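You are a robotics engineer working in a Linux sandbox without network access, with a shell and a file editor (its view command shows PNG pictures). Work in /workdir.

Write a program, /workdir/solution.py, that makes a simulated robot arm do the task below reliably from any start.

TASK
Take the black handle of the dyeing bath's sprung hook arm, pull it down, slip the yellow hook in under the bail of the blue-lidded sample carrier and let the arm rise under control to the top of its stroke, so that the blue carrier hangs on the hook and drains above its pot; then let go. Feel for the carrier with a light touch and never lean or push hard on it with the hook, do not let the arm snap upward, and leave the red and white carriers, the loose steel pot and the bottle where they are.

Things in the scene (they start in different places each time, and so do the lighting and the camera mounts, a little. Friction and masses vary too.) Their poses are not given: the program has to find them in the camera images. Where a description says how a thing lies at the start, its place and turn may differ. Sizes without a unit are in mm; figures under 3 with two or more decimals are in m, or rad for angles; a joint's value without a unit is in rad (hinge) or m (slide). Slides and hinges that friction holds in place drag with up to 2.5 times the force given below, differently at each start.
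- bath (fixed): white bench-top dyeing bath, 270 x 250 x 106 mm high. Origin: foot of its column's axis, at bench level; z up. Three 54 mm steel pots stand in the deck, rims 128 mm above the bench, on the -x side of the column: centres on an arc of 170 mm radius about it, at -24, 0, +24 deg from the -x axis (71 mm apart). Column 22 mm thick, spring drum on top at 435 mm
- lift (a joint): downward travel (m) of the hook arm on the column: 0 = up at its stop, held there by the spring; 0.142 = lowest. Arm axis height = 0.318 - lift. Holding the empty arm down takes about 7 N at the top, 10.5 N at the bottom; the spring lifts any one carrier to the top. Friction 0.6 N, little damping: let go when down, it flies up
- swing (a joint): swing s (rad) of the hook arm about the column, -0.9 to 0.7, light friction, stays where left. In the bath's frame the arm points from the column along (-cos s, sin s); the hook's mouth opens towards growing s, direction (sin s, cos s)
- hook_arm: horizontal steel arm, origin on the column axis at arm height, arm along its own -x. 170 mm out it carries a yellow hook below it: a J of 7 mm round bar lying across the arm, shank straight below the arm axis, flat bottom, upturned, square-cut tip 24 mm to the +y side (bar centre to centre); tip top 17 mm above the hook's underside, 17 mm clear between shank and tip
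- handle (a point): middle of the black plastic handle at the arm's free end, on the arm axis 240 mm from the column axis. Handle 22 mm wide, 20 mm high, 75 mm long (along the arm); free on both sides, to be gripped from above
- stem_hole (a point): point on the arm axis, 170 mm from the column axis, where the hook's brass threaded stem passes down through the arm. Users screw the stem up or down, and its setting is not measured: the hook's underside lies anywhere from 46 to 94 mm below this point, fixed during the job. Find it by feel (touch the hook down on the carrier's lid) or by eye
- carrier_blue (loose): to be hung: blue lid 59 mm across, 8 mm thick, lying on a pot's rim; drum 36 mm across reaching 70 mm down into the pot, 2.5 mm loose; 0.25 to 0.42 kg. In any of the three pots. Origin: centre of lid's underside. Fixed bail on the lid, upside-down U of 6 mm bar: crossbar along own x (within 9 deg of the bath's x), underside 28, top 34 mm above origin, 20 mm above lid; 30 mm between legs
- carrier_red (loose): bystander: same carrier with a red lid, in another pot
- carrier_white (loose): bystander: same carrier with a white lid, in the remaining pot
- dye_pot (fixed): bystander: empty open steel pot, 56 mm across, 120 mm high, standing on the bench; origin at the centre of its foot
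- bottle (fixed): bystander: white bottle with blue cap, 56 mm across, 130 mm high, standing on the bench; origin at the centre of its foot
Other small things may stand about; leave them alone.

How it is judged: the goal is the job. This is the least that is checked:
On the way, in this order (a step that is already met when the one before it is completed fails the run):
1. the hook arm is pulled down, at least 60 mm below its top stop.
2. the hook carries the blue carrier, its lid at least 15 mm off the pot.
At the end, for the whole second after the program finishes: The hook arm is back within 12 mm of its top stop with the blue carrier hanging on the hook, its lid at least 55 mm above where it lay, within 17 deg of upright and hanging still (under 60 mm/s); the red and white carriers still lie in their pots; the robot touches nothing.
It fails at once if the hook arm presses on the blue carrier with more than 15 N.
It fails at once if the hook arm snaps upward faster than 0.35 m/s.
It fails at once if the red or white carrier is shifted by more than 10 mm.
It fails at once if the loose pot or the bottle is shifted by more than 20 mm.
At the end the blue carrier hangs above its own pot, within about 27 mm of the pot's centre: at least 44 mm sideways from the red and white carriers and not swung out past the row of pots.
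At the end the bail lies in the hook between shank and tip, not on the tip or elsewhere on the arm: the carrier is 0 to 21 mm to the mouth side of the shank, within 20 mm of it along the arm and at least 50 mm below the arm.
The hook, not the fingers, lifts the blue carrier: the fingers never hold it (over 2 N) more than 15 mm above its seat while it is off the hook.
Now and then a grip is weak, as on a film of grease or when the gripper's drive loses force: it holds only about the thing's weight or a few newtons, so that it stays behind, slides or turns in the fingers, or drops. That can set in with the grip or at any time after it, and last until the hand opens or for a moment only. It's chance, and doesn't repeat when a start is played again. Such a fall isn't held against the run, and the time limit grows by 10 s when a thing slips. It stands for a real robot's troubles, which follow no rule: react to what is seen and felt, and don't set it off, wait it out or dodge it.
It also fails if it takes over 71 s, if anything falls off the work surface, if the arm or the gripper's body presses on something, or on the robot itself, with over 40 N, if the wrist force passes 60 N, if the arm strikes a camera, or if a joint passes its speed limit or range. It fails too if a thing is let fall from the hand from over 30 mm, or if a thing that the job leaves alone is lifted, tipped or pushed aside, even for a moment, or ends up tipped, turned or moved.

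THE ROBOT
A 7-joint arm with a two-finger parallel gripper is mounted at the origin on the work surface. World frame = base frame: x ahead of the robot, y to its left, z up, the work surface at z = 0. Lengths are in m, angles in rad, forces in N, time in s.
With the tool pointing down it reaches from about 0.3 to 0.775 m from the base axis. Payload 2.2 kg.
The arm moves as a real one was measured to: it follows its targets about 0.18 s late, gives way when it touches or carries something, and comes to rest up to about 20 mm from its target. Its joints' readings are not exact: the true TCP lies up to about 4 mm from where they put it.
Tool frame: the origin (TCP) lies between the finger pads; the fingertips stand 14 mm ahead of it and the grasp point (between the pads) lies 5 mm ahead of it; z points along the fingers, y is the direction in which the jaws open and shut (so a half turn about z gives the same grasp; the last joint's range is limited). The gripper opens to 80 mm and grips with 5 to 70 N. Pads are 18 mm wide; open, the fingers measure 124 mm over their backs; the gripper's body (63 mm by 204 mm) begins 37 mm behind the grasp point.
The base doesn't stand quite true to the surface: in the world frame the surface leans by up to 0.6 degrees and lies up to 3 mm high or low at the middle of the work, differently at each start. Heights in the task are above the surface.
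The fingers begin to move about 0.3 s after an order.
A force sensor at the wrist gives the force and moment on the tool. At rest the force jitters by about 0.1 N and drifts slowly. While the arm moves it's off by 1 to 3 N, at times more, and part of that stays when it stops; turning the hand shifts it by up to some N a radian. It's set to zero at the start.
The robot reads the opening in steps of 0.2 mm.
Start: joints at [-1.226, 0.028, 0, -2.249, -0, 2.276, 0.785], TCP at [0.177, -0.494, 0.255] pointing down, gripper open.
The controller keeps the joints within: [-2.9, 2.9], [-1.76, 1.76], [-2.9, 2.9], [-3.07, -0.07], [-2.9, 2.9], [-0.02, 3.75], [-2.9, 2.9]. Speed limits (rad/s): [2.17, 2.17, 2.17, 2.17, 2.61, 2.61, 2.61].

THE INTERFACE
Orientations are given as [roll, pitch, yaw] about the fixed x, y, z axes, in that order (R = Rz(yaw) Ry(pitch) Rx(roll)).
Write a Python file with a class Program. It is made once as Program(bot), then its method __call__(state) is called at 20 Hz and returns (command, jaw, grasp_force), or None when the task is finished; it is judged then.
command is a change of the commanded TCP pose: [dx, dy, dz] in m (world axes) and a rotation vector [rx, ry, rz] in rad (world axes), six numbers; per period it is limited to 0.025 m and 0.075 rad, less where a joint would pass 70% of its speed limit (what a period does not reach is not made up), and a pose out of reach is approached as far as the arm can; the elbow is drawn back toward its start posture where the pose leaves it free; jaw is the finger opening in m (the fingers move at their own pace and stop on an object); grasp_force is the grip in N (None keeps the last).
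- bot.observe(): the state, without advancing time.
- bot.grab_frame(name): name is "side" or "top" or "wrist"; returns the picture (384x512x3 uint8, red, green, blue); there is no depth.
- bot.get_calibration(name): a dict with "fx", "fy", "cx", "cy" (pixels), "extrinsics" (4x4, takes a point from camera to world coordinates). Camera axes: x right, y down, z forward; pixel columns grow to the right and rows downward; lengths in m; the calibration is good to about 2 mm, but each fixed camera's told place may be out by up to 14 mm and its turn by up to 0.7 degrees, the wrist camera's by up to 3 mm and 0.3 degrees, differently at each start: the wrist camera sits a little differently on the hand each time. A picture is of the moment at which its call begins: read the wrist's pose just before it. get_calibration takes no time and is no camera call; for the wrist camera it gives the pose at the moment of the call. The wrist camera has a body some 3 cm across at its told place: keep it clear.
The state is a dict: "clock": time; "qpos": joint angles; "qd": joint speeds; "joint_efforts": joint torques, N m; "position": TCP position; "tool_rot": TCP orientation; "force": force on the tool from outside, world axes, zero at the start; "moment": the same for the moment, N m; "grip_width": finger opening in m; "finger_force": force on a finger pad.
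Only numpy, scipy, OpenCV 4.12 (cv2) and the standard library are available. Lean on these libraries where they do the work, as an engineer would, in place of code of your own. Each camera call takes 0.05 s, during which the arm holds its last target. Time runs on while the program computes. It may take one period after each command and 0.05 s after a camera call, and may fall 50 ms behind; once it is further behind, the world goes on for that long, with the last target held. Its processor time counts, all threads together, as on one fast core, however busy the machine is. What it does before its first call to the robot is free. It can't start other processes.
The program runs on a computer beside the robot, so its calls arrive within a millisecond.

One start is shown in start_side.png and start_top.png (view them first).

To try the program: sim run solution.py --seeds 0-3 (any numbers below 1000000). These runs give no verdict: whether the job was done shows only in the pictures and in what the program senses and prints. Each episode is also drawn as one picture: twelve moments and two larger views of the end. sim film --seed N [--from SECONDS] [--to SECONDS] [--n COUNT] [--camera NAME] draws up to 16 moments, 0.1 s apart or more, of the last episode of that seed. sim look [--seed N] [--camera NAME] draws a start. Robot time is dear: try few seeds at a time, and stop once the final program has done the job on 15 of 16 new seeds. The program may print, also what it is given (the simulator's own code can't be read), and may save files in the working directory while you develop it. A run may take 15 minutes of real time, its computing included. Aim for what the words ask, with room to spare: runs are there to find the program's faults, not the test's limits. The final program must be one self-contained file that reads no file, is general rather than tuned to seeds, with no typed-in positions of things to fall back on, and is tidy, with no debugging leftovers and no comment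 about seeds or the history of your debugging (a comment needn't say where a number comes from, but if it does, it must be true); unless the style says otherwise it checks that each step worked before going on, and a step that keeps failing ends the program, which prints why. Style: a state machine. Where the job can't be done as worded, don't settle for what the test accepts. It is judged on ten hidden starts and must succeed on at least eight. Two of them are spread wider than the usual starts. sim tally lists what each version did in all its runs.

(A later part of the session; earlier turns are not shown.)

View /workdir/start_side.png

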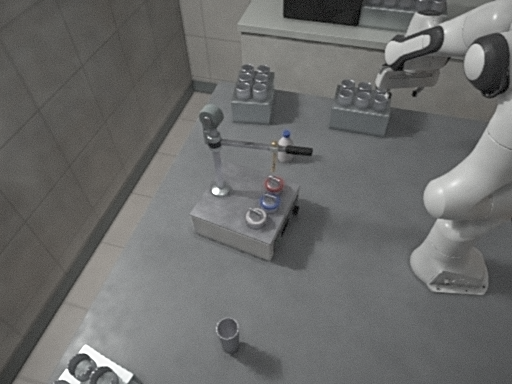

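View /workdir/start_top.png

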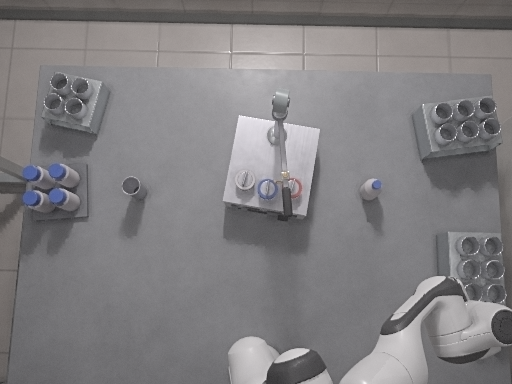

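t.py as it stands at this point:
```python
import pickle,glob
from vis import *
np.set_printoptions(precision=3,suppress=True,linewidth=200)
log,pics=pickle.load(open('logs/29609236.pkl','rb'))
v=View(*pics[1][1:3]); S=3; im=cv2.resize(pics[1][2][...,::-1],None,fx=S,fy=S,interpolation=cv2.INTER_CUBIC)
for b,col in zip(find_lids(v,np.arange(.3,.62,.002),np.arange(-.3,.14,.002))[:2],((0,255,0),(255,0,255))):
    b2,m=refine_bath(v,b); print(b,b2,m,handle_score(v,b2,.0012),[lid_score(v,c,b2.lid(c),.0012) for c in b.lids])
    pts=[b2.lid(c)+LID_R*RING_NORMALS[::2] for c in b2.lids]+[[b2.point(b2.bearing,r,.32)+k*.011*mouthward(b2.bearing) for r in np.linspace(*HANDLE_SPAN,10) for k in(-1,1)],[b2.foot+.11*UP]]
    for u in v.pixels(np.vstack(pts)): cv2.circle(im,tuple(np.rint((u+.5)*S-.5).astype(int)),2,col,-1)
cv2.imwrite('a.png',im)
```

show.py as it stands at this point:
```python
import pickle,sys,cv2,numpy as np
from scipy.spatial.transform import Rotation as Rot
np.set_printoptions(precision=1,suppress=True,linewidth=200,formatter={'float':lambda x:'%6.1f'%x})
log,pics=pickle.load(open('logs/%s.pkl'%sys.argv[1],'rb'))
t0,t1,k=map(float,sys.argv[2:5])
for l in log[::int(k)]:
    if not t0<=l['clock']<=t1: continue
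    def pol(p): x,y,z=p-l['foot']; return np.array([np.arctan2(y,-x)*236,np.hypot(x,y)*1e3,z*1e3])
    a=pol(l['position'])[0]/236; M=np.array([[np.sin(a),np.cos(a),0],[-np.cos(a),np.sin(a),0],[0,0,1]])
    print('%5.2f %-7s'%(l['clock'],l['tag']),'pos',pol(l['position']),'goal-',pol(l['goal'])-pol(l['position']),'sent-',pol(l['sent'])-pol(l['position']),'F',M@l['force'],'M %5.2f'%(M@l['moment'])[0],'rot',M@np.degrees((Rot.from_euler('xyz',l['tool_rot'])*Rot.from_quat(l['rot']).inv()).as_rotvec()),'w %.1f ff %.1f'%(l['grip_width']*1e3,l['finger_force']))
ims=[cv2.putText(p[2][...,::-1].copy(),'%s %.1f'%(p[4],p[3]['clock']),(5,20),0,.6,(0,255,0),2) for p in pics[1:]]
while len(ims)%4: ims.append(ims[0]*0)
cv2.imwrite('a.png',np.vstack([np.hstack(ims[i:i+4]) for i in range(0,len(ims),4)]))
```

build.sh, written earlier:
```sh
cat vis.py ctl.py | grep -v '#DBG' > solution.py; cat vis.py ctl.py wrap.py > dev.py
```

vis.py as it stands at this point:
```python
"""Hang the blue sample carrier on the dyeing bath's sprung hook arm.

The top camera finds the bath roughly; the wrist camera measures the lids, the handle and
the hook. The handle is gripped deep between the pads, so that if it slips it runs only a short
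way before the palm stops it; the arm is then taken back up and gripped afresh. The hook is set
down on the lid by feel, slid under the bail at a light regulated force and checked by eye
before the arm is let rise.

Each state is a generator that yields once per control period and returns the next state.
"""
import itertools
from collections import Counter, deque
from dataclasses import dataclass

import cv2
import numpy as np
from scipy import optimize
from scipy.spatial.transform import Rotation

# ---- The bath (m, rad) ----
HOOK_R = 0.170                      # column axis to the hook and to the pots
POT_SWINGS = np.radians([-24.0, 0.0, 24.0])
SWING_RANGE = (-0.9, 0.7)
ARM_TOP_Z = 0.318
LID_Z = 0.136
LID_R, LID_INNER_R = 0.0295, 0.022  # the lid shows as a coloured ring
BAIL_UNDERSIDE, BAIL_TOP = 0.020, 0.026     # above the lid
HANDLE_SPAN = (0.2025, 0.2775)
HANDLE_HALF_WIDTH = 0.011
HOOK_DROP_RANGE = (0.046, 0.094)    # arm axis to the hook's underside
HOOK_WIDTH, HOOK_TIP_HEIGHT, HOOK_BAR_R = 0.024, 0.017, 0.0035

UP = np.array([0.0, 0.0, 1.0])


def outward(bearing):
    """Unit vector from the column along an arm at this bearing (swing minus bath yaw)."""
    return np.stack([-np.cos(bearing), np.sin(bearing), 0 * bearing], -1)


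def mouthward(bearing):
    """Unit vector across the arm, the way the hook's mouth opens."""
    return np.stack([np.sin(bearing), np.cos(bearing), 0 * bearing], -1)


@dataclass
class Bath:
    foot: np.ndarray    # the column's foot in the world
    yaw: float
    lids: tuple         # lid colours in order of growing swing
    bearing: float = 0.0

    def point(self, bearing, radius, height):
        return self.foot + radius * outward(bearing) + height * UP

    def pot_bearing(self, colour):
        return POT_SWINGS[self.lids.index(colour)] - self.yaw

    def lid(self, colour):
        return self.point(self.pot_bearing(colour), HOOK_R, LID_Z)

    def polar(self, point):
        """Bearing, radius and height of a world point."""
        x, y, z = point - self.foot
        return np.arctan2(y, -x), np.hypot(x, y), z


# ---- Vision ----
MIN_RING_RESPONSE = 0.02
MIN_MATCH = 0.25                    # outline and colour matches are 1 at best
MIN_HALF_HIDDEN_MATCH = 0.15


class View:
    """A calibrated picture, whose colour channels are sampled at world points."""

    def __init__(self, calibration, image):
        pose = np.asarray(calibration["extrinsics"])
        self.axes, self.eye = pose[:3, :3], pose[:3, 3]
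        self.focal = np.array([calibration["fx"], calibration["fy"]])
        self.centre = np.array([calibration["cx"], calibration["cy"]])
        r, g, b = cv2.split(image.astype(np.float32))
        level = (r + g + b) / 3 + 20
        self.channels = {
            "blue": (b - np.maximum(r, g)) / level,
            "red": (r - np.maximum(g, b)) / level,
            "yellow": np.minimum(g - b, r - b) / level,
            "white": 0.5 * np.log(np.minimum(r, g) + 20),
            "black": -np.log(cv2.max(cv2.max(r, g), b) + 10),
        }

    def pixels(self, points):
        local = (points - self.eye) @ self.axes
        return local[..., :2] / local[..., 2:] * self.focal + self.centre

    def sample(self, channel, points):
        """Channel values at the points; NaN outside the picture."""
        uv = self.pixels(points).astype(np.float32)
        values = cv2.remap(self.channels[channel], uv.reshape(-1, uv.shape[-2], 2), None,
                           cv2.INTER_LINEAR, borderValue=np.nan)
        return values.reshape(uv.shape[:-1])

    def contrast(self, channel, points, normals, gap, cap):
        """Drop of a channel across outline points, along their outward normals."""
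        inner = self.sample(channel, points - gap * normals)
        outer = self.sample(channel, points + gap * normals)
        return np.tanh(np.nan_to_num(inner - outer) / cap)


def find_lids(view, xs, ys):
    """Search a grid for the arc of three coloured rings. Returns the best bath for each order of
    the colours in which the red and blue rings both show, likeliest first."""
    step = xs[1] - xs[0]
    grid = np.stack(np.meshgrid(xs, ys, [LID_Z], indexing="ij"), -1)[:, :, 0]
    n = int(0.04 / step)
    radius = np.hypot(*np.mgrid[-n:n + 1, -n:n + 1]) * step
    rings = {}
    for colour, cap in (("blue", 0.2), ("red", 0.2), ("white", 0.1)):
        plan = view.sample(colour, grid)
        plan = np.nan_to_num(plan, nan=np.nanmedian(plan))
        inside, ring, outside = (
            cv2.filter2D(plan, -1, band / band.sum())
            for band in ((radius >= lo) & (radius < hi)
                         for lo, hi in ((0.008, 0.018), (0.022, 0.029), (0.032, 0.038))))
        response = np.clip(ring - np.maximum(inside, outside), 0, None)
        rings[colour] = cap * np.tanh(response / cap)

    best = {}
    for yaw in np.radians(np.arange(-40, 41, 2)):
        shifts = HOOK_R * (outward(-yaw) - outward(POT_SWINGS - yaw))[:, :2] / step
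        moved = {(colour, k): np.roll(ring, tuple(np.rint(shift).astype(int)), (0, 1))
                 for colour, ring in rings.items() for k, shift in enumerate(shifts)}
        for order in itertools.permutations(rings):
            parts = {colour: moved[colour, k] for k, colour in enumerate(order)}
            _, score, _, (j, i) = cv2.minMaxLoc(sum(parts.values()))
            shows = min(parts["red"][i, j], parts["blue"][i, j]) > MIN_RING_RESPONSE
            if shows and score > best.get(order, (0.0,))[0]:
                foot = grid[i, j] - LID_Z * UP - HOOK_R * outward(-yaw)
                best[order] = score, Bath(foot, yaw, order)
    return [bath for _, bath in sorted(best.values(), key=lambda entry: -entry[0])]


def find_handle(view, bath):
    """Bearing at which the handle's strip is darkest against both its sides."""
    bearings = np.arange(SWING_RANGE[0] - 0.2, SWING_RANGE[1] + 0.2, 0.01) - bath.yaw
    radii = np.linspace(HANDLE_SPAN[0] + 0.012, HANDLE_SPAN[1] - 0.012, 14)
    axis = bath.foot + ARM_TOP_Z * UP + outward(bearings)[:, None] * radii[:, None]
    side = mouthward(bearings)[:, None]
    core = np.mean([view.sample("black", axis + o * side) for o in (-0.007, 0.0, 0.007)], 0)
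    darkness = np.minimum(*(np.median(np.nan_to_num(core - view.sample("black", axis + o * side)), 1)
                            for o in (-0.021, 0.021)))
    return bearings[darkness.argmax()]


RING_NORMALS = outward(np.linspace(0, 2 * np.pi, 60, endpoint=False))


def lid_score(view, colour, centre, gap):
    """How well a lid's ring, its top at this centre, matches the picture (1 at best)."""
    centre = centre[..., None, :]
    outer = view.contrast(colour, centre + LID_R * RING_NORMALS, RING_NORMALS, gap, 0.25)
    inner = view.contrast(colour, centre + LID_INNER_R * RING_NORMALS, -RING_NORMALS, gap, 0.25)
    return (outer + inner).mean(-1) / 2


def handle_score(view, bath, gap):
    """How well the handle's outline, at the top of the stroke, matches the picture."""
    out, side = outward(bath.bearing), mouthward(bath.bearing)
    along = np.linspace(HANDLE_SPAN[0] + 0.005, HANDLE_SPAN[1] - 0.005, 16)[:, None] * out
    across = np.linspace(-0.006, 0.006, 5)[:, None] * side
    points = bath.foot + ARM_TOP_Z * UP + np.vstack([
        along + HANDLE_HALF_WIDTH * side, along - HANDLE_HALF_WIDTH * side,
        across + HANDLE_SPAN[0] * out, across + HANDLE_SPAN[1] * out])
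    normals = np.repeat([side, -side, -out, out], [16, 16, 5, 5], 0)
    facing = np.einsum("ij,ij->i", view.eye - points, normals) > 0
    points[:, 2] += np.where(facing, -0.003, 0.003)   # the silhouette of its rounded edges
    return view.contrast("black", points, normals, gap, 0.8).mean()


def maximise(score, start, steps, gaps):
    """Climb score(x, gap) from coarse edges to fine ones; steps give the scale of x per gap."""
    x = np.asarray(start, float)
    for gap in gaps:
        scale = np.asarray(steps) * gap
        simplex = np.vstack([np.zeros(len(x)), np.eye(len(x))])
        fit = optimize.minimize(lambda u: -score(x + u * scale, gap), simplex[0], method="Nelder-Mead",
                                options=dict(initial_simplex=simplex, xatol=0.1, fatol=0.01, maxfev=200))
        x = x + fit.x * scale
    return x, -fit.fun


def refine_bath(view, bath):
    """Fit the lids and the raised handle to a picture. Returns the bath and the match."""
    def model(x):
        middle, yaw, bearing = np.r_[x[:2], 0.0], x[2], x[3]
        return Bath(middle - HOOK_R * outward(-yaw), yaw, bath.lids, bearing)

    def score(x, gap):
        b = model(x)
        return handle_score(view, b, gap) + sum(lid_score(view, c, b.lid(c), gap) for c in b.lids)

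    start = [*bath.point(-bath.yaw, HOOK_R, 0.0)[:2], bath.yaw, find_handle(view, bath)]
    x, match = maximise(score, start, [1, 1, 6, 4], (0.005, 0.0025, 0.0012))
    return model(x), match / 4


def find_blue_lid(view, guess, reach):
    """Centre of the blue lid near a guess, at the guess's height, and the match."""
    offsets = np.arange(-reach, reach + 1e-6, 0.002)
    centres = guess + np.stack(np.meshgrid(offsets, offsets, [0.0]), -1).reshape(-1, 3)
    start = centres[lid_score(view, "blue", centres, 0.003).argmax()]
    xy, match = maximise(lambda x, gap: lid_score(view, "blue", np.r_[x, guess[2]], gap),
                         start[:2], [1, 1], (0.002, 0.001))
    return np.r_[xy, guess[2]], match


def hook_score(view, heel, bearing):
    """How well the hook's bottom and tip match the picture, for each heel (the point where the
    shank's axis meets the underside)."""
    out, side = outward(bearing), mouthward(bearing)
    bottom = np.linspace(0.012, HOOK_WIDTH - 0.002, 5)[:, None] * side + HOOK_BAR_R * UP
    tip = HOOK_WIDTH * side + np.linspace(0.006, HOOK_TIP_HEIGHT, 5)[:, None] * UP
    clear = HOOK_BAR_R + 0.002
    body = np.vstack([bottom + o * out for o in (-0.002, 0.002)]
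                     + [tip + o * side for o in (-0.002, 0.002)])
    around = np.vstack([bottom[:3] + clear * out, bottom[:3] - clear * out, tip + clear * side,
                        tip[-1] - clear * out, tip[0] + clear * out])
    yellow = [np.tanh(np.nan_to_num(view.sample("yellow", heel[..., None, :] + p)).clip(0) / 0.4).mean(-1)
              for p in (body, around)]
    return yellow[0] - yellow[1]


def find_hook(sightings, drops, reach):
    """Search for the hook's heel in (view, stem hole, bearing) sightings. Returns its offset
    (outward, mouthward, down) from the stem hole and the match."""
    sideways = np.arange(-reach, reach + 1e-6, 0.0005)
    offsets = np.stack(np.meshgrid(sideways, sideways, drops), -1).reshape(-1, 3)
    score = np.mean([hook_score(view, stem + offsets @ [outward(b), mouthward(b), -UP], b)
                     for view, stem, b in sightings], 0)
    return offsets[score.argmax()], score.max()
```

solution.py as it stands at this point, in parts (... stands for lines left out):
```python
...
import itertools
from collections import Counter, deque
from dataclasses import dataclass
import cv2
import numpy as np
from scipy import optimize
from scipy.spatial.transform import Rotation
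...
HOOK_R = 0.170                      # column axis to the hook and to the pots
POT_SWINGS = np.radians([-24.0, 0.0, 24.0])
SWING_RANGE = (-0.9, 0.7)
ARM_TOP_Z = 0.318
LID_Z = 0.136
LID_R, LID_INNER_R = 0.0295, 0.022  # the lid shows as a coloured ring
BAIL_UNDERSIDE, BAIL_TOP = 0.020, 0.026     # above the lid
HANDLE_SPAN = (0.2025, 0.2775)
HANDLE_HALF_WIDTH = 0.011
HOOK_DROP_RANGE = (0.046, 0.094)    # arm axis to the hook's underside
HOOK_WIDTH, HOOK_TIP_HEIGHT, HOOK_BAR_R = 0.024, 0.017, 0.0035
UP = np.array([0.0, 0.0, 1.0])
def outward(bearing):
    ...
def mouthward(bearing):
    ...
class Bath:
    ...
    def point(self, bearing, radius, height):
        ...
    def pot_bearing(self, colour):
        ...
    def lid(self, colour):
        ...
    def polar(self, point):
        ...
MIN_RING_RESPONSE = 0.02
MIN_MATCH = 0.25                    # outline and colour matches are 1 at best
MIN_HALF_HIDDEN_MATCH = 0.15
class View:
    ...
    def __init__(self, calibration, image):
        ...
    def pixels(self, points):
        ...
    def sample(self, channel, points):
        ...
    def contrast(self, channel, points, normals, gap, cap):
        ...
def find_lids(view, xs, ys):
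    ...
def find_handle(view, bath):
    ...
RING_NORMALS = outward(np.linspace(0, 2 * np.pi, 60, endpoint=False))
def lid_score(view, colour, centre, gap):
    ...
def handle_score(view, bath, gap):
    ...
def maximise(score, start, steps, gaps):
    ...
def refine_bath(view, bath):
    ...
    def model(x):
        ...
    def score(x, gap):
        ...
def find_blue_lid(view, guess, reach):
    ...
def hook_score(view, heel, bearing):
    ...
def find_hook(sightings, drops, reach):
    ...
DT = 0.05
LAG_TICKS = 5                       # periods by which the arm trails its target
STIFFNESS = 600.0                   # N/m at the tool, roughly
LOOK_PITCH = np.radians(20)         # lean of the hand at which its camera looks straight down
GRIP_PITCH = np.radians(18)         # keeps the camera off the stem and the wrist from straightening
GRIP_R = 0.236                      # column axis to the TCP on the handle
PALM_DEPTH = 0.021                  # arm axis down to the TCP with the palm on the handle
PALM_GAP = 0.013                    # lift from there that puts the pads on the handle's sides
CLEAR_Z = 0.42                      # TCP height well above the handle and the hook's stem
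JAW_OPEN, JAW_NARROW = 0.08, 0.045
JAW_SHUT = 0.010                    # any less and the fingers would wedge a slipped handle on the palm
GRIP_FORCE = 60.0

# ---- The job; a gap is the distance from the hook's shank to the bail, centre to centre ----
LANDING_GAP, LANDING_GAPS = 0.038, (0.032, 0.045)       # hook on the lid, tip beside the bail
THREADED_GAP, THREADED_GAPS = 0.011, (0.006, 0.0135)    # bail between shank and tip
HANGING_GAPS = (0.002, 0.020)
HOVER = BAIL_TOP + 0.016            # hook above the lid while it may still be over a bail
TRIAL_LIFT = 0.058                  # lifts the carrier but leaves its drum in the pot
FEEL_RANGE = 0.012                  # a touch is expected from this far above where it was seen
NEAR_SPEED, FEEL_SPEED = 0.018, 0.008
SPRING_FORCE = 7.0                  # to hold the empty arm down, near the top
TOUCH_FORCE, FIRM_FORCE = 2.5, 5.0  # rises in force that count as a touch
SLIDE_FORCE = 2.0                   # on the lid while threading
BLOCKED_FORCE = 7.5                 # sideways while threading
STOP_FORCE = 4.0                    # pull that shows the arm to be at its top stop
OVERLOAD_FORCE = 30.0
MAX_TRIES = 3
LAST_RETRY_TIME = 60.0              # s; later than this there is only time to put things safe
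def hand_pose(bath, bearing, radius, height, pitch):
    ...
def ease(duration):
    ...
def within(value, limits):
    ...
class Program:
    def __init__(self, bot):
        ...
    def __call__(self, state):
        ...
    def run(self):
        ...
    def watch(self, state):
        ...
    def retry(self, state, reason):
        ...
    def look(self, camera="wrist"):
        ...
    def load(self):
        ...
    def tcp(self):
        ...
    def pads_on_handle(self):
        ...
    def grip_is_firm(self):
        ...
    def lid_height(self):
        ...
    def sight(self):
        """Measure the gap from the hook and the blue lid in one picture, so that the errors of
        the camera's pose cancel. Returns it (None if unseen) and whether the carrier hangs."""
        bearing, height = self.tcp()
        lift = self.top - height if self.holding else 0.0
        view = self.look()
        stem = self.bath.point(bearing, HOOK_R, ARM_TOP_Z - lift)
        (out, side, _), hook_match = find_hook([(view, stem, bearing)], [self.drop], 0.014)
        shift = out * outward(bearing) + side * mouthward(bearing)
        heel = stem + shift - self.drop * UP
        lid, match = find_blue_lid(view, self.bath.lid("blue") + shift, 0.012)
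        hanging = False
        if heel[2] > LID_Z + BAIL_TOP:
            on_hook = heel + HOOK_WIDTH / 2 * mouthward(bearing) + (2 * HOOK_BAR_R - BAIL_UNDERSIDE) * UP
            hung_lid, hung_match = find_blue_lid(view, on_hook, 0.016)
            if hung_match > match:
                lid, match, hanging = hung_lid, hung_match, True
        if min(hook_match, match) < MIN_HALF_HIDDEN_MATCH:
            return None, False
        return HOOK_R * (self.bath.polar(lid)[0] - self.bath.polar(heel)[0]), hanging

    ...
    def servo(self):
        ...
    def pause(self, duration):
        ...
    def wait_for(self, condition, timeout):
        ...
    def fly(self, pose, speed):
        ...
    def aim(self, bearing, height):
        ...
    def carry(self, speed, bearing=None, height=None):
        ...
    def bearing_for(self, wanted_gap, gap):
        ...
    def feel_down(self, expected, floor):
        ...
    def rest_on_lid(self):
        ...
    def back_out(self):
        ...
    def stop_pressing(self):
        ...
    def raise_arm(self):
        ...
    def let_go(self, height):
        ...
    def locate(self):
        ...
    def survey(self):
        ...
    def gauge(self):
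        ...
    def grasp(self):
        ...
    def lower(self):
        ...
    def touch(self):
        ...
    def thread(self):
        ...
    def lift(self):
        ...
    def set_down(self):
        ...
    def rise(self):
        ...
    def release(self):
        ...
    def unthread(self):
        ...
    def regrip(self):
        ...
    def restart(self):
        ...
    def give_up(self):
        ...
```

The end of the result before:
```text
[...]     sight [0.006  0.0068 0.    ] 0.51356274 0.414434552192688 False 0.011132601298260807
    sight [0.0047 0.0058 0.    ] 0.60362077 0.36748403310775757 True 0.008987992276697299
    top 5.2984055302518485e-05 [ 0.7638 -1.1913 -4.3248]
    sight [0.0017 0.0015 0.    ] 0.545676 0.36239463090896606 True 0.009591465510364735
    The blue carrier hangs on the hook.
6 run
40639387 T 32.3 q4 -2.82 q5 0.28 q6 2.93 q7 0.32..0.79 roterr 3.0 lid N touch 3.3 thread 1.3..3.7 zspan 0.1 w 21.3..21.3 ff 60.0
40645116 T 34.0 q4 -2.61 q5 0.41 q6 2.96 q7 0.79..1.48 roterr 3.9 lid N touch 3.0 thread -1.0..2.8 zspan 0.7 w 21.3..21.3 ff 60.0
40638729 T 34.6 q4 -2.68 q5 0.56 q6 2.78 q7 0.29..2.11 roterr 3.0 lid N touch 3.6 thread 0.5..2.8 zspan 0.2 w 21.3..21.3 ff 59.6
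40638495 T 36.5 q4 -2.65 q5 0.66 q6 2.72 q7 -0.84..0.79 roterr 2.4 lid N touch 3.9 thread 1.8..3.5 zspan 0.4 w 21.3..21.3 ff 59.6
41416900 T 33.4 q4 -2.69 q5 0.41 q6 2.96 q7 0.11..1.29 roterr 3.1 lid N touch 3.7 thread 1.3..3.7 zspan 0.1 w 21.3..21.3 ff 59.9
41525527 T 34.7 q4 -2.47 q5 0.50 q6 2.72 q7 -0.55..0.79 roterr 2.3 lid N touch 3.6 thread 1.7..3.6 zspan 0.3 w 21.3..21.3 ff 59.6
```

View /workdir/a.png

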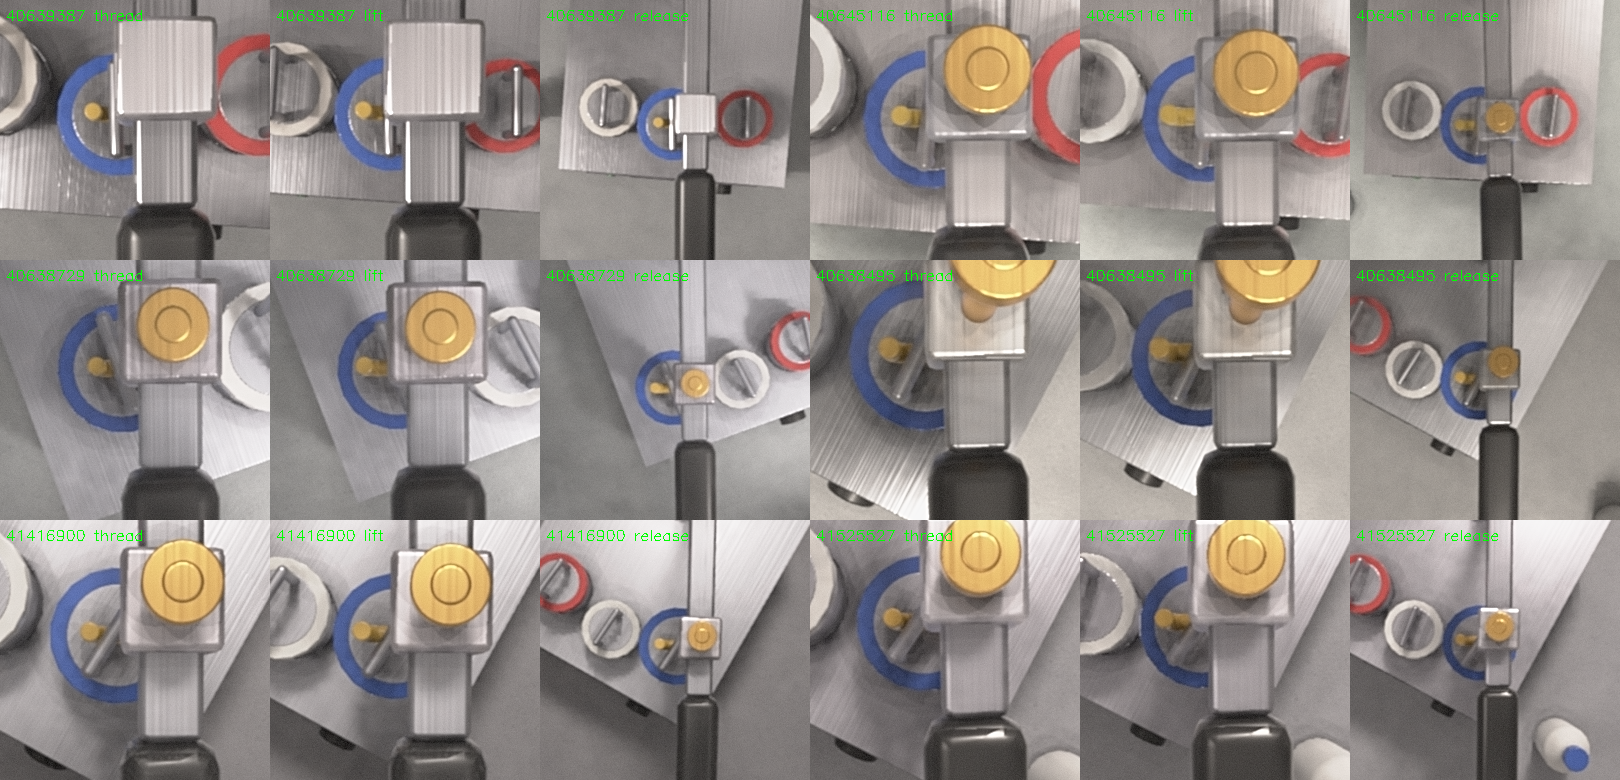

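```bash
cd /workdir; cat > t.py <<'E'
import pickle,glob,os,sys
import solution as S
from solution import *
np.set_printoptions(precision=2,suppress=True,linewidth=200)
def new(view, heel, bearing):
    out, side = outward(bearing), mouthward(bearing)
    bottom = np.linspace(0.012, HOOK_WIDTH - 0.002, 5)[:, None] * side + HOOK_BAR_R * UP
    tip = HOOK_WIDTH * side + np.linspace(0.006, HOOK_TIP_HEIGHT, 5)[:, None] * UP
    clear = HOOK_BAR_R + 0.002
    def y(*p): return np.tanh(np.nan_to_num(view.sample("yellow", heel[..., None, :] + np.vstack(p))).clip(0) / 0.4).mean(-1)
    body=y(bottom-.002*out,bottom+.002*out,tip-.002*side,tip+.002*side)
    return body-np.max([y(bottom[:3]+clear*out,tip[0]+clear*out),y(bottom[:3]-clear*out,tip[-1]-clear*out),y(tip+clear*side)],0)
for f in sorted(glob.glob('logs/*'),key=os.path.getmtime)[-9:]:
    log,pics=pickle.load(open(f,'rb')); foot=log[-1]['foot']; b=Bath(foot,0,0)
    zs=[l['position'][2] for l in log if l['tag']=='thread']; top=[l['position'][2] for l in log if l['tag']=='rise'][-1]
    drop=.318-.136-(top-np.median(zs)); r=[]
    for p in pics:
        if p[4] not in('thread','lift'): continue
        v=View(*p[1:3]); a,_,h=b.polar(p[3]['position']); o=np.arange(-.024,.0241,.0005); G=np.stack(np.meshgrid(o,o),-1).reshape(-1,2)
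        H=b.point(a,.17,.318-(top-h)-drop)+G@[outward(a),mouthward(a)]
        for fn in(hook_score,new):
            s=fn(v,H,a); i=s.argmax(); far=np.linalg.norm(G-G[i],axis=1)>.007
            r.append('%s %.2f/%.2f'%(G[i]*1e3,s[i],s[far].max()))
    print('%.0f'%(drop*1e3),' | '.join(r))
E
python3 t.py
```

```text
78 [-1.  3.] 0.62/0.34 | [-1.5  3. ] 0.60/0.17 | [0.5 3.5] 0.53/0.35 | [0.5 3.5] 0.49/0.16 | [0.5 2. ] 0.59/0.35 | [0.5 2. ] 0.54/0.17
55 [-0.5  3.5] 0.68/0.28 | [-0.5  3.5] 0.68/0.26 | [1.  3.5] 0.48/0.28 | [1.  3.5] 0.48/0.25 | [1. 3.] 0.55/0.28 | [1. 3.] 0.53/0.24
80 [-1.  5.] 0.53/0.40 | [-1.   5.5] 0.50/0.19 | [1.  5.5] 0.48/0.41 | [1. 5.] 0.47/0.21 | [1.5 4. ] 0.53/0.40 | [1.5 3.5] 0.51/0.25
89 [-2.  5.] 0.58/0.24 | [-2.   5.5] 0.57/0.18 | [0.5 5. ] 0.51/0.25 | [0.5 5. ] 0.50/0.21 | [0. 4.] 0.58/0.26 | [0.  3.5] 0.57/0.28
68 [1.5 5. ] 0.68/0.40 | [1.5 5. ] 0.65/0.23 | [3.5 4.5] 0.56/0.41 | [3.5 4.5] 0.55/0.24 | [3.5 3.5] 0.64/0.43 | [3.5 3.5] 0.61/0.22
78 [6.5 2.5] 0.59/0.41 | [6.5 2.5] 0.59/0.23 | [7.5 2.5] 0.48/0.43 | [7.5 2.5] 0.48/0.20 | [6.5 2. ] 0.57/0.42 | [6.5 2. ] 0.57/0.24
55 [-9.5  3. ] 0.65/0.25 | [-9.5  3. ] 0.63/0.20 | [-8.5  3.5] 0.50/0.23 | [-8.5  3.5] 0.47/0.19 | [-7.  3.] 0.59/0.20 | [-6.5  2. ] 0.53/0.26
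70 [-0.5  4.5] 0.68/0.41 | [-0.5  4.5] 0.68/0.22 | [0.5 4. ] 0.49/0.40 | [0.5 4. ] 0.49/0.23 | [0.5 3. ] 0.59/0.42 | [1. 3.] 0.58/0.26
75 [-8.  5.] 0.64/0.39 | [-8.  5.] 0.64/0.23 | [-7.5  5. ] 0.51/0.38 | [-7.  5.] 0.51/0.20 | [-6.   4.5] 0.60/0.39 | [-5.5  4.5] 0.58/0.22
```

```bash
cd /workdir; python3 - <<'E'
s=open('vis.py').read()
i=s.index("    body = np.vstack([bottom"); j=s.index("def find_hook")
s=s[:i]+'''
    def yellowness(*parts):
        values = view.sample("yellow", heel[..., None, :] + np.vstack(parts))
        return np.tanh(np.nan_to_num(values).clip(0) / 0.4).mean(-1)

    body = yellowness(bottom - 0.002 * out, bottom + 0.002 * out, tip - 0.002 * side, tip + 0.002 * side)
    # Unlike the stem's brass knob, the hook has background on three sides.
    return body - np.max([yellowness(bottom[:3] + clear * out, tip[0] + clear * out),
                          yellowness(bottom[:3] - clear * out, tip[-1] - clear * out),
                          yellowness(tip + clear * side)], 0)


'''+s[j:]
open('vis.py','w').write(s)
s=open('ctl.py').read()
s=s.replace("[self.drop], 0.014)","[self.drop], 0.017)").replace("FEEL_RANGE = 0.012","FEEL_RANGE = 0.015")
open('ctl.py','w').write(s)
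E
sh build.sh
mk(){ cat dev.py - > $1 <<E

_Q=Program
class Program(_Q):
    t0=None
    def __call__(s,st):
        r=_Q.__call__(s,st)
        if r is None: return r
        if s.t0 is None and s.step.__name__=='$2': s.t0=st['clock']+$3
        if s.t0 and s.t0<st['clock']<s.t0+.25: return r[0],0.024,r[2]
        return r
E
}
mk f1.py thread 1.6; mk f2.py lift 1.0
sim run f1.py --seeds 200 | grep -v -e gauge -e 'survey \['; sim run f2.py --seeds 202 | grep -v -e gauge -e 'survey \['; python3 summ.py 2;  cp a.png b.png; python3 show.py $(ls -t logs | head -2 | tail -1 | cut -d. -f1) 22 40 5 | cut -c1-190
```

View /workdir/b.png

```text
seed 200: ran (57.52 s, 0.42 s of it while the program computed)
  peaks (forces smoothed over 0.04 s; joint_speed as a share of its limit): {'wrist_N': 16.5, 'joint_speed': 0.38}
  printed:
    log 42894396
    hook 0.068 0.56374985
    backoff -0.00186459809002959
    grip 0.3094509247872919 0.021338 60.00032365322113
    sight [-0.0015  0.0045  0.    ] 0.6160087 0.6986997127532959 False 0.03689829911081838
    touch 10.046949732763268 0.00036615972705991706
    sight [-0.002  0.005 -0.   ] 0.6597192 0.7882809042930603 False 0.03878325933396627
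    sight [-0.0015  0.005  -0.    ] 0.65801114 0.7875591516494751 False 0.03875496414202369
    thread: the grip has failed; trying again
    unthread: the handle has slipped from the pads
    backoff -0.0016386702550172383
    grip 0.3098938278320848 0.021338 59.811368838418275
    sight [-0.002   0.0045  0.    ] 0.6326401 0.7546690106391907 False 0.03913659863156308
    touch 10.190151520732346 1.7361822367945035e-05
    sight [-0.0019  0.0055  0.    ] 0.61961293 0.7808473706245422 False 0.03771166765464527
    sight [-0.0019  0.0055  0.    ] 0.6240004 0.7814638018608093 False 0.037745809167241115
    sight [-0.0027  0.005   0.    ] 0.52721524 0.46422964334487915 False 0.012118803771209708
    sight [-0.0028  0.0041  0.    ] 0.61355406 0.42600107192993164 True 0.010153889822363827
    top 9.641732801646263e-05 [ 0.7837 -0.1963 -1.7796]
    sight [-0.0017 -0.0012  0.    ] 0.51259947 0.4566108286380768 True 0.010586181693684893
    The blue carrier hangs on the hook.
seed 200 drawn, picture: /workdir/pics/film_36_200.png
1 run
seed 202: ran (32.56 s, 0.41 s of it while the program computed)
  peaks (forces smoothed over 0.04 s; joint_speed as a share of its limit): {'wrist_N': 13.71, 'joint_speed': 0.42}
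  printed:
    log 44286838
    hook 0.081 0.50992185
    backoff -0.00179962395193628
    grip 0.30723656109391057 0.021338 60.00165939331055
    sight [-0.0001  0.0036  0.    ] 0.5643782 0.6797236204147339 False 0.03896945035994066
    touch 9.717643762349853 0.008009820915475752
    sight [-0.0002  0.0041  0.    ] 0.5698558 0.69907146692276 False 0.03853395038080821
    sight [0.0004 0.0054 0.    ] 0.585397 0.6995303630828857 False 0.037573448642801245
    sight [-0.0012  0.0049 -0.    ] 0.5145318 0.44404909014701843 False 0.01194954540330993
    lift: the handle has slipped from the pads
    sight [-0.0009  0.0029 -0.    ] 0.5603956 0.3965952694416046 True 0.011274973353133275
    top 0.001473548228369037 [0.7163 0.0374 1.2323]
    sight [-0.0004 -0.0006  0.    ] 0.4733862 0.4009608030319214 True 0.011493197639880912
    The blue carrier hangs on the hook.
seed 202 drawn, picture: /workdir/pics/film_37_202.png
1 run
42894396 T 56.2 q4 -2.61 q5 0.42 q6 2.97 q7 0.79..1.52 roterr 3.8 lid N touch 2.8 thread -0.8..2.8 zspan 1.0 w 21.3..21.3 ff 59.7
44286838 T 31.2 q4 -2.82 q5 0.28 q6 2.93 q7 0.34..0.79 roterr 2.9 lid N touch 3.7 thread 1.5..3.8 zspan 0.1 w 10.0..24.1 ff 0.0
22.07 thread  pos [   2.3  233.8  196.0] goal- [   5.3    2.2   -2.7] sent- [   3.1    6.4  -19.1] F [   1.3   -4.5    9.9] M -0.70 rot [  -2.2   -0.0    2.3] w 21.3 ff 60.1
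22.32 thread  pos [   5.7  234.0  196.2] goal- [   5.4    2.0   -2.9] sent- [   3.8    3.7  -21.1] F [   0.7   -4.4    9.4] M -0.58 rot [  -2.4   -0.1    2.4] w 21.3 ff 60.1
22.57 thread  pos [   9.8  234.2  195.8] goal- [   5.3    1.8   -2.5] sent- [   4.1    2.8  -21.4] F [   0.3   -1.9   11.2] M -0.29 rot [  -2.5   -0.3    2.4] w 21.3 ff 60.1
22.82 thread  pos [  14.2  234.4  195.7] goal- [   5.0    1.6   -2.5] sent- [   4.0    2.2  -21.6] F [  -0.8   -1.1   12.1] M -0.18 rot [  -2.6   -0.5    2.4] w 21.3 ff 60.0
23.07 thread  pos [  18.7  234.7  195.7] goal- [   4.7    1.3   -2.4] sent- [   3.8    2.2  -21.8] F [  -0.5   -0.9   12.3] M -0.13 rot [  -2.8   -0.7    2.4] w 21.3 ff 60.0
23.32 unthread pos [  19.1  235.8  190.1] goal- [   0.2    0.2    3.2] sent- [   1.8    0.6  -18.8] F [   0.4   -2.0    9.8] M -0.00 rot [  -2.1   -0.8    0.4] w 24.1 ff 0.0
23.57 unthread pos [  19.0  235.9  188.6] goal- [   0.3    0.1    4.6] sent- [   0.2    0.4  -18.6] F [   0.3   -1.1   10.3] M  0.07 rot [  -2.0   -0.7    0.4] w 10.4 ff 0.0
23.82 unthread pos [  19.0  235.9  187.9] goal- [   0.3    0.1    5.4] sent- [   0.3    0.1  -19.1] F [   0.1   -1.3   10.2] M  0.04 rot [  -1.9   -0.7    0.4] w 10.0 ff 0.0
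24.07 unthread pos [  19.0  235.9  187.0] goal- [   0.2    0.1    6.2] sent- [   0.4    0.5  -18.6] F [  -0.4    0.2   12.2] M  0.24 rot [  -1.8   -0.7    0.4] w 10.0 ff 0.0
24.32 unthread pos [  19.0  235.9  187.0] goal- [  -2.4    0.1    6.2] sent- [  -2.1    1.4  -18.5] F [  -0.3    0.3   12.2] M  0.25 rot [  -1.8   -0.7   -0.3] w 10.0 ff 0.0
24.57 unthread pos [  18.8  235.9  187.0] goal- [  -7.4    0.1    6.2] sent- [  -8.5    2.9  -18.5] F [   0.5    1.4   12.0] M  0.44 rot [  -1.8   -0.7   -1.5] w 10.0 ff 0.0
24.82 unthread pos [  16.6  235.7  186.7] goal- [ -11.6    0.3    6.6] sent- [ -15.1    6.5  -16.9] F [   1.1    3.8   14.9] M  0.71 rot [  -1.7   -0.4   -1.9] w 10.0 ff 0.0
25.07 unthread pos [   8.6  235.1  186.6] goal- [ -10.0    0.9    6.6] sent- [ -14.4    9.6  -15.3] F [   1.2    1.7   13.9] M  0.45 rot [  -1.5   -0.3   -1.8] w 10.0 ff 0.0
25.32 unthread pos [  -1.6  234.5  186.8] goal- [  -4.6    1.5    6.5] sent- [  -7.8   11.1  -14.9] F [   0.9    0.6   12.5] M  0.24 rot [  -1.6   -0.1   -1.5] w 10.0 ff 0.3
25.57 unthread pos [  -5.9  234.3  186.8] goal- [  -2.3    1.7    6.4] sent- [  -5.6   11.9  -14.9] F [   0.7   -0.3   12.2] M  0.10 rot [  -1.6   -0.1   -0.9] w 10.0 ff 0.3
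25.82 unthread pos [  -8.0  234.1  186.9] goal- [  -0.1    1.9    6.4] sent- [  -3.4   12.3  -14.9] F [   0.7   -0.6   12.2] M  0.08 rot [  -1.6   -0.0   -0.5] w 10.0 ff 0.4
26.07 regrip  pos [  -8.3  234.1  186.9] goal- [   0.1    1.9    0.3] sent- [  -3.0   12.3  -14.6] F [   0.7   -0.9   12.3] M  0.06 rot [  -1.7   -0.0   -0.5] w 10.0 ff 0.4
26.32 regrip  pos [  -8.3  234.1  187.0] goal- [   0.1    1.9    3.2] sent- [  -3.0   12.4  -11.6] F [   0.8   -1.1   11.5] M  0.07 rot [  -1.7   -0.0   -0.5] w 10.0 ff 0.4
26.57 regrip  pos [  -8.4  234.0  187.7] goal- [   0.3    2.0    8.5] sent- [  -2.7   12.1   -4.8] F [   1.0   -1.4    9.4] M  0.11 rot [  -1.7   -0.0   -0.4] w 10.0 ff 0.6
26.82 regrip  pos [  -8.3  233.9  191.5] goal- [   0.2    2.1   13.0] sent- [  -2.8   12.2    2.2] F [   0.4   -0.8    8.5] M  0.26 rot [  -2.0   -0.2   -0.4] w 10.0 ff 1.0
27.07 regrip  pos [  -8.4  233.9  201.8] goal- [   0.3    2.1   12.8] sent- [  -2.6   10.8    2.6] F [   0.0   -3.2    8.3] M -0.04 rot [  -2.2   -0.2   -0.4] w 10.0 ff 1.2
27.32 regrip  pos [  -8.6  234.2  213.6] goal- [   0.4    1.8   12.5] sent- [  -2.3    8.1    2.3] F [   0.3   -4.7    8.4] M -0.26 rot [  -2.5   -0.2   -0.4] w 10.0 ff 1.7
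27.57 regrip  pos [  -8.7  234.2  223.7] goal- [   0.6    1.8   14.6] sent- [  -1.8    6.9    5.6] F [   0.1   -2.9    7.5] M -0.00 rot [  -2.3   -0.2   -0.4] w 10.0 ff 1.4
27.82 regrip  pos [  -8.9  234.3  235.7] goal- [   0.8    1.7   14.9] sent- [  -1.3    6.0    7.1] F [  -0.1   -2.4    7.5] M  0.12 rot [  -2.1   -0.1   -0.5] w 10.0 ff 1.2
28.07 regrip  pos [  -9.0  234.4  248.7] goal- [   0.9    1.6   13.9] sent- [  -0.8    5.3    6.7] F [   0.1   -1.4    7.2] M  0.18 rot [  -2.0   -0.1   -0.5] w 10.0 ff 1.2
28.32 regrip  pos [  -9.1  234.5  260.7] goal- [   1.0    1.5   13.2] sent- [  -0.2    5.3    6.7] F [  -0.4   -1.1    7.0] M  0.22 rot [  -1.9   -0.0   -0.6] w 10.0 ff 1.1
28.57 regrip  pos [  -9.2  234.6  272.1] goal- [   1.1    1.4   11.6] sent- [   0.3    4.7    5.8] F [  -0.3   -1.8    6.8] M  0.23 rot [  -1.9    0.0   -0.6] w 10.0 ff 1.0
28.82 regrip  pos [  -9.3  234.6  282.1] goal- [   1.2    1.4    9.5] sent- [   0.8    4.5    4.3] F [  -0.9   -1.3    6.2] M  0.28 rot [  -1.8    0.1   -0.6] w 10.0 ff 1.0
29.07 regrip  pos [  -9.1  234.7  290.0] goal- [   1.0    1.3    7.0] sent- [   1.1    4.1    2.4] F [  -0.9   -1.6    6.6] M  0.29 rot [  -1.8    0.1   -0.7] w 10.0 ff 0.9
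29.32 regrip  pos [  -8.8  234.8  295.6] goal- [   0.7    1.2    3.8] sent- [   1.0    4.1   -0.2] F [  -1.1   -1.2    5.8] M  0.32 rot [  -1.8    0.1   -0.7] w 10.0 ff 0.8
29.57 regrip  pos [  -8.6  234.8  297.3] goal- [   0.5    1.2   -0.3] sent- [   0.9    3.0   -3.4] F [  -0.7   -2.7    4.5] M  0.13 rot [  -1.8    0.1   -0.7] w 10.0 ff 0.8
29.82 regrip  pos [  -8.6  234.8  297.3] goal- [   0.5    1.2   -0.3] sent- [   1.1    3.1   -4.3] F [  -0.7   -2.7    4.5] M  0.14 rot [  -1.8    0.1   -0.7] w 10.0 ff 0.9
30.07 regrip  pos [  -8.5  234.8  297.3] goal- [   0.4    1.2   -0.3] sent- [   1.1    3.6   -4.4] F [  -0.7   -2.7    4.6] M  0.12 rot [  -1.8    0.1   -0.7] w 10.0 ff 0.8
30.32 regrip  pos [  -8.3  234.8  297.3] goal- [   0.1    1.2   -0.3] sent- [   0.9    4.1   -4.5] F [  -0.8   -2.1    4.8] M  0.12 rot [  -1.8    0.1   -0.7] w 25.7 ff 0.0
30.57 regrip  pos [  -8.2  234.8  297.3] goal- [   0.1    1.2   -0.3] sent- [   0.9    4.5   -4.6] F [  -0.8   -2.1    4.7] M  0.12 rot [  -1.8    0.1   -0.7] w 44.5 ff 0.0
30.82 regrip  pos [  -8.2  234.8  297.3] goal- [   0.0    1.2   11.0] sent- [   0.8    5.0    6.6] F [  -0.8   -1.9    4.6] M  0.16 rot [  -1.8    0.1   -0.7] w 44.9 ff 0.0
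31.07 grasp   pos [  -8.2  236.0  301.0] goal- [   0.0    0.0   15.5] sent- [   0.8    3.7   14.4] F [  -0.5   -1.2    0.1] M  0.46 rot [  -1.2    0.2   -0.7] w 44.9 ff 0.0
31.32 grasp   pos [  -7.8  238.1  306.4] goal- [  -0.4   -2.1   10.6] sent- [   0.1    0.1   11.5] F [   0.3   -0.8   -0.0] M  0.49 rot [  -0.7    0.2   -0.7] w 44.9 ff 0.0
31.57 grasp   pos [  -7.8  237.2  308.9] goal- [  -0.4   -1.2    5.4] sent- [   0.0    0.6    8.2] F [  -0.3   -1.2   -0.5] M  0.48 rot [  -0.7    0.2   -0.7] w 44.9 ff 0.0
31.82 grasp   pos [  -7.8  237.1  309.2] goal- [  -0.4   -1.1    1.6] sent- [  -0.1    0.4    6.5] F [  -0.1   -1.2   -0.5] M  0.48 rot [  -0.7    0.2   -0.7] w 44.9 ff 0.0
32.07 grasp   pos [  -7.8  237.1  309.2] goal- [  -0.3   -1.1   -0.4] sent- [  -0.3   -0.0    4.2] F [  -0.1   -1.1   -0.4] M  0.48 rot [  -0.7    0.2   -0.7] w 44.9 ff 0.0
32.32 grasp   pos [  -8.0  237.1  309.2] goal- [  -0.1   -1.1   -2.4] sent- [  -0.1   -0.4    1.6] F [  -0.1   -1.1   -0.5] M  0.48 rot [  -0.7    0.2   -0.7] w 44.9 ff 0.0
32.57 grasp   pos [  -8.1  237.1  309.1] goal- [  -0.0   -1.1   -4.3] sent- [   0.1   -0.8   -1.8] F [  -0.0   -1.0   -0.4] M  0.49 rot [  -0.7    0.2   -0.7] w 44.9 ff 0.0
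32.82 grasp   pos [  -8.2  237.2  307.1] goal- [   0.0   -1.2   -4.3] sent- [   0.2   -1.4   -2.7] F [  -0.2   -0.6    0.1] M  0.48 rot [  -0.5    0.2   -0.7] w 44.9 ff 0.0
33.07 grasp   pos [  -8.3  237.3  303.9] goal- [   0.1   -1.3   -3.1] sent- [   0.3   -2.1   -1.6] F [  -0.2   -0.7    0.2] M  0.48 rot [  -0.1    0.3   -0.7] w 44.9 ff 0.0
33.32 grasp   pos [  -8.3  237.5  301.8] goal- [   0.1   -1.5   -3.0] sent- [   0.4   -2.9   -1.9] F [  -0.3   -0.8   -0.0] M  0.46 rot [   0.1    0.3   -0.7] w 44.9 ff 0.0
33.57 grasp   pos [  -8.2  237.2  299.8] goal- [   0.1   -1.2   -3.0] sent- [   0.4   -3.1   -2.4] F [   0.0   -0.5    0.4] M  0.48 rot [   0.3    0.3   -0.7] w 44.9 ff 0.0
33.82 grasp   pos [  -8.1  236.5  299.3] goal- [   0.0   -0.5   -4.5] sent- [   0.3   -2.3   -5.2] F [  -0.2   -0.6    1.6] M  0.50 rot [   0.1    0.3   -0.7] w 44.9 ff 0.0
34.07 grasp   pos [  -8.0  235.6  298.3] goal- [  -0.1    0.4    1.0] sent- [   0.1   -1.1   -1.3] F [  -0.1   -0.1    3.0] M  0.52 rot [  -0.0    0.3   -0.7] w 44.9 ff 0.0
34.32 grasp   pos [  -8.0  235.5  298.2] goal- [  -0.1    0.5    7.6] sent- [   0.1   -0.8    6.3] F [   0.0   -0.5    3.1] M  0.45 rot [  -0.0    0.3   -0.7] w 44.9 ff 0.0
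34.57 grasp   pos [  -8.0  234.9  300.1] goal- [  -0.1    1.1   11.2] sent- [  -0.0    0.4   13.0] F [  -0.4   -0.5    0.3] M  0.49 rot [  -0.3    0.2   -0.7] w 44.9 ff 0.0
34.82 grasp   pos [  -7.9  234.0  303.4] goal- [  -0.2    2.0    8.1] sent- [  -0.2    2.3   11.9] F [  -0.2   -1.4   -0.4] M  0.47 rot [  -0.6    0.2   -0.7] w 44.9 ff 0.0
35.07 grasp   pos [  -8.0  234.7  305.9] goal- [  -0.1    1.3    5.6] sent- [  -0.1    1.9   11.4] F [   0.0   -1.0   -0.2] M  0.48 rot [  -0.7    0.2   -0.7] w 44.9 ff 0.0
35.32 grasp   pos [  -8.2  235.2  307.9] goal- [   0.0    0.8    3.7] sent- [   0.1    1.6   10.7] F [  -0.3   -1.0   -0.4] M  0.49 rot [  -0.7    0.2   -0.7] w 44.9 ff 0.0
35.57 grasp   pos [  -8.2  235.4  309.1] goal- [   0.1    0.6    2.5] sent- [   0.1    1.6   10.1] F [  -0.1   -0.7   -0.6] M  0.49 rot [  -0.7    0.2   -0.7] w 44.9 ff 0.0
35.82 grasp   pos [  -8.2  235.6  309.6] goal- [   0.0    0.4    1.9] sent- [   0.1    1.6   10.3] F [  -0.1   -0.9   -0.5] M  0.48 rot [  -0.7    0.2   -0.7] w 24.3 ff 0.0
36.07 grasp   pos [  -8.1  235.6  309.9] goal- [  -0.1    0.4    1.7] sent- [  -0.0    1.7   10.6] F [  -0.2   -1.4   -0.9] M  0.44 rot [  -0.7    0.3   -0.5] w 21.3 ff 59.8
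36.37 lower   pos [  -8.0  235.7  308.9] goal- [   5.8    0.3   -1.1] sent- [   5.8    0.7  -11.1] F [  -0.6   -3.0    1.5] M -0.02 rot [  -0.6    0.3    0.9] w 21.3 ff 59.8
36.62 lower   pos [  -5.1  235.6  306.1] goal- [   6.7    0.4    1.1] sent- [   8.2    2.5   -8.4] F [  -1.9   -0.1    6.1] M  0.14 rot [  -0.6    0.2    1.4] w 21.3 ff 59.7
36.87 lower   pos [  -0.7  235.8  306.3] goal- [   2.3    0.2   -6.9] sent- [   4.8    2.3  -16.2] F [  -2.1   -0.3    5.3] M  0.11 rot [  -0.7   -0.1    0.5] w 21.3 ff 59.7
37.12 lower   pos [  -0.2  235.8  303.8] goal- [   1.8    0.2  -17.9] sent- [   4.9    3.1  -30.2] F [  -2.2    0.2    7.8] M  0.02 rot [  -1.1   -0.3    0.4] w 21.3 ff 59.7
37.37 lower   pos [   0.5  235.8  290.5] goal- [   1.1    0.2  -20.7] sent- [   4.4    3.5  -35.0] F [  -1.9   -0.5    8.9] M -0.01 rot [  -1.4   -0.5    0.3] w 21.3 ff 59.8
37.62 lower   pos [   0.9  235.7  271.7] goal- [   0.7    0.3  -17.3] sent- [   4.1    3.9  -31.7] F [  -2.7   -0.4    8.5] M  0.01 rot [  -1.4   -0.4    0.3] w 21.3 ff 59.8
37.87 lower   pos [   1.3  235.6  256.6] goal- [   0.3    0.4  -13.7] sent- [   3.8    4.4  -28.9] F [  -1.4   -0.0    8.8] M -0.01 rot [  -1.4   -0.4    0.3] w 21.3 ff 59.7
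38.12 lower   pos [   1.6  235.6  245.1] goal- [   0.0    0.4   -6.8] sent- [   3.4    4.7  -23.0] F [  -1.7   -0.1    8.9] M -0.04 rot [  -1.4   -0.4    0.3] w 21.3 ff 59.7
38.37 lower   pos [   1.8  235.6  239.5] goal- [  -0.2    0.4   -1.3] sent- [   3.1    5.2  -17.7] F [  -1.5   -0.4    9.0] M -0.05 rot [  -1.4   -0.4    0.3] w 21.3 ff 59.7
38.62 lower   pos [   1.8  235.6  239.3] goal- [  -0.2    0.4   -1.1] sent- [   2.9    5.9  -17.9] F [  -1.8   -0.1    9.2] M -0.06 rot [  -1.4   -0.4    0.3] w 21.3 ff 59.7
38.92 lower   pos [   1.9  235.6  239.3] goal- [   1.5    0.4   -1.0] sent- [   4.5    6.1  -18.3] F [  -1.5   -0.6    9.0] M -0.11 rot [  -1.4   -0.4    0.7] w 21.3 ff 59.7
39.17 touch   pos [   2.8  235.7  239.1] goal- [   0.7    0.3   -5.3] sent- [   4.1    6.3  -22.9] F [  -1.2   -0.6    9.2] M -0.18 rot [  -1.5   -0.3    0.4] w 21.3 ff 59.7
39.42 touch   pos [   3.3  235.7  235.4] goal- [   0.1    0.3   -6.2] sent- [   3.5    6.2  -24.7] F [  -1.5   -1.0    9.6] M -0.20 rot [  -1.6   -0.3    0.3] w 21.3 ff 59.7
39.67 touch   pos [   4.0  235.7  229.7] goal- [  -0.6    0.3   -5.0] sent- [   2.4    6.4  -23.4] F [  -1.7   -0.7    9.5] M -0.20 rot [  -1.6   -0.3    0.3] w 21.3 ff 59.7
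39.92 touch   pos [   4.2  235.7  225.3] goal- [  -0.8    0.3   -5.1] sent- [   1.8    6.3  -23.7] F [  -1.8   -0.8    9.5] M -0.19 rot [  -1.6   -0.4    0.2] w 21.3 ff 59.7
```

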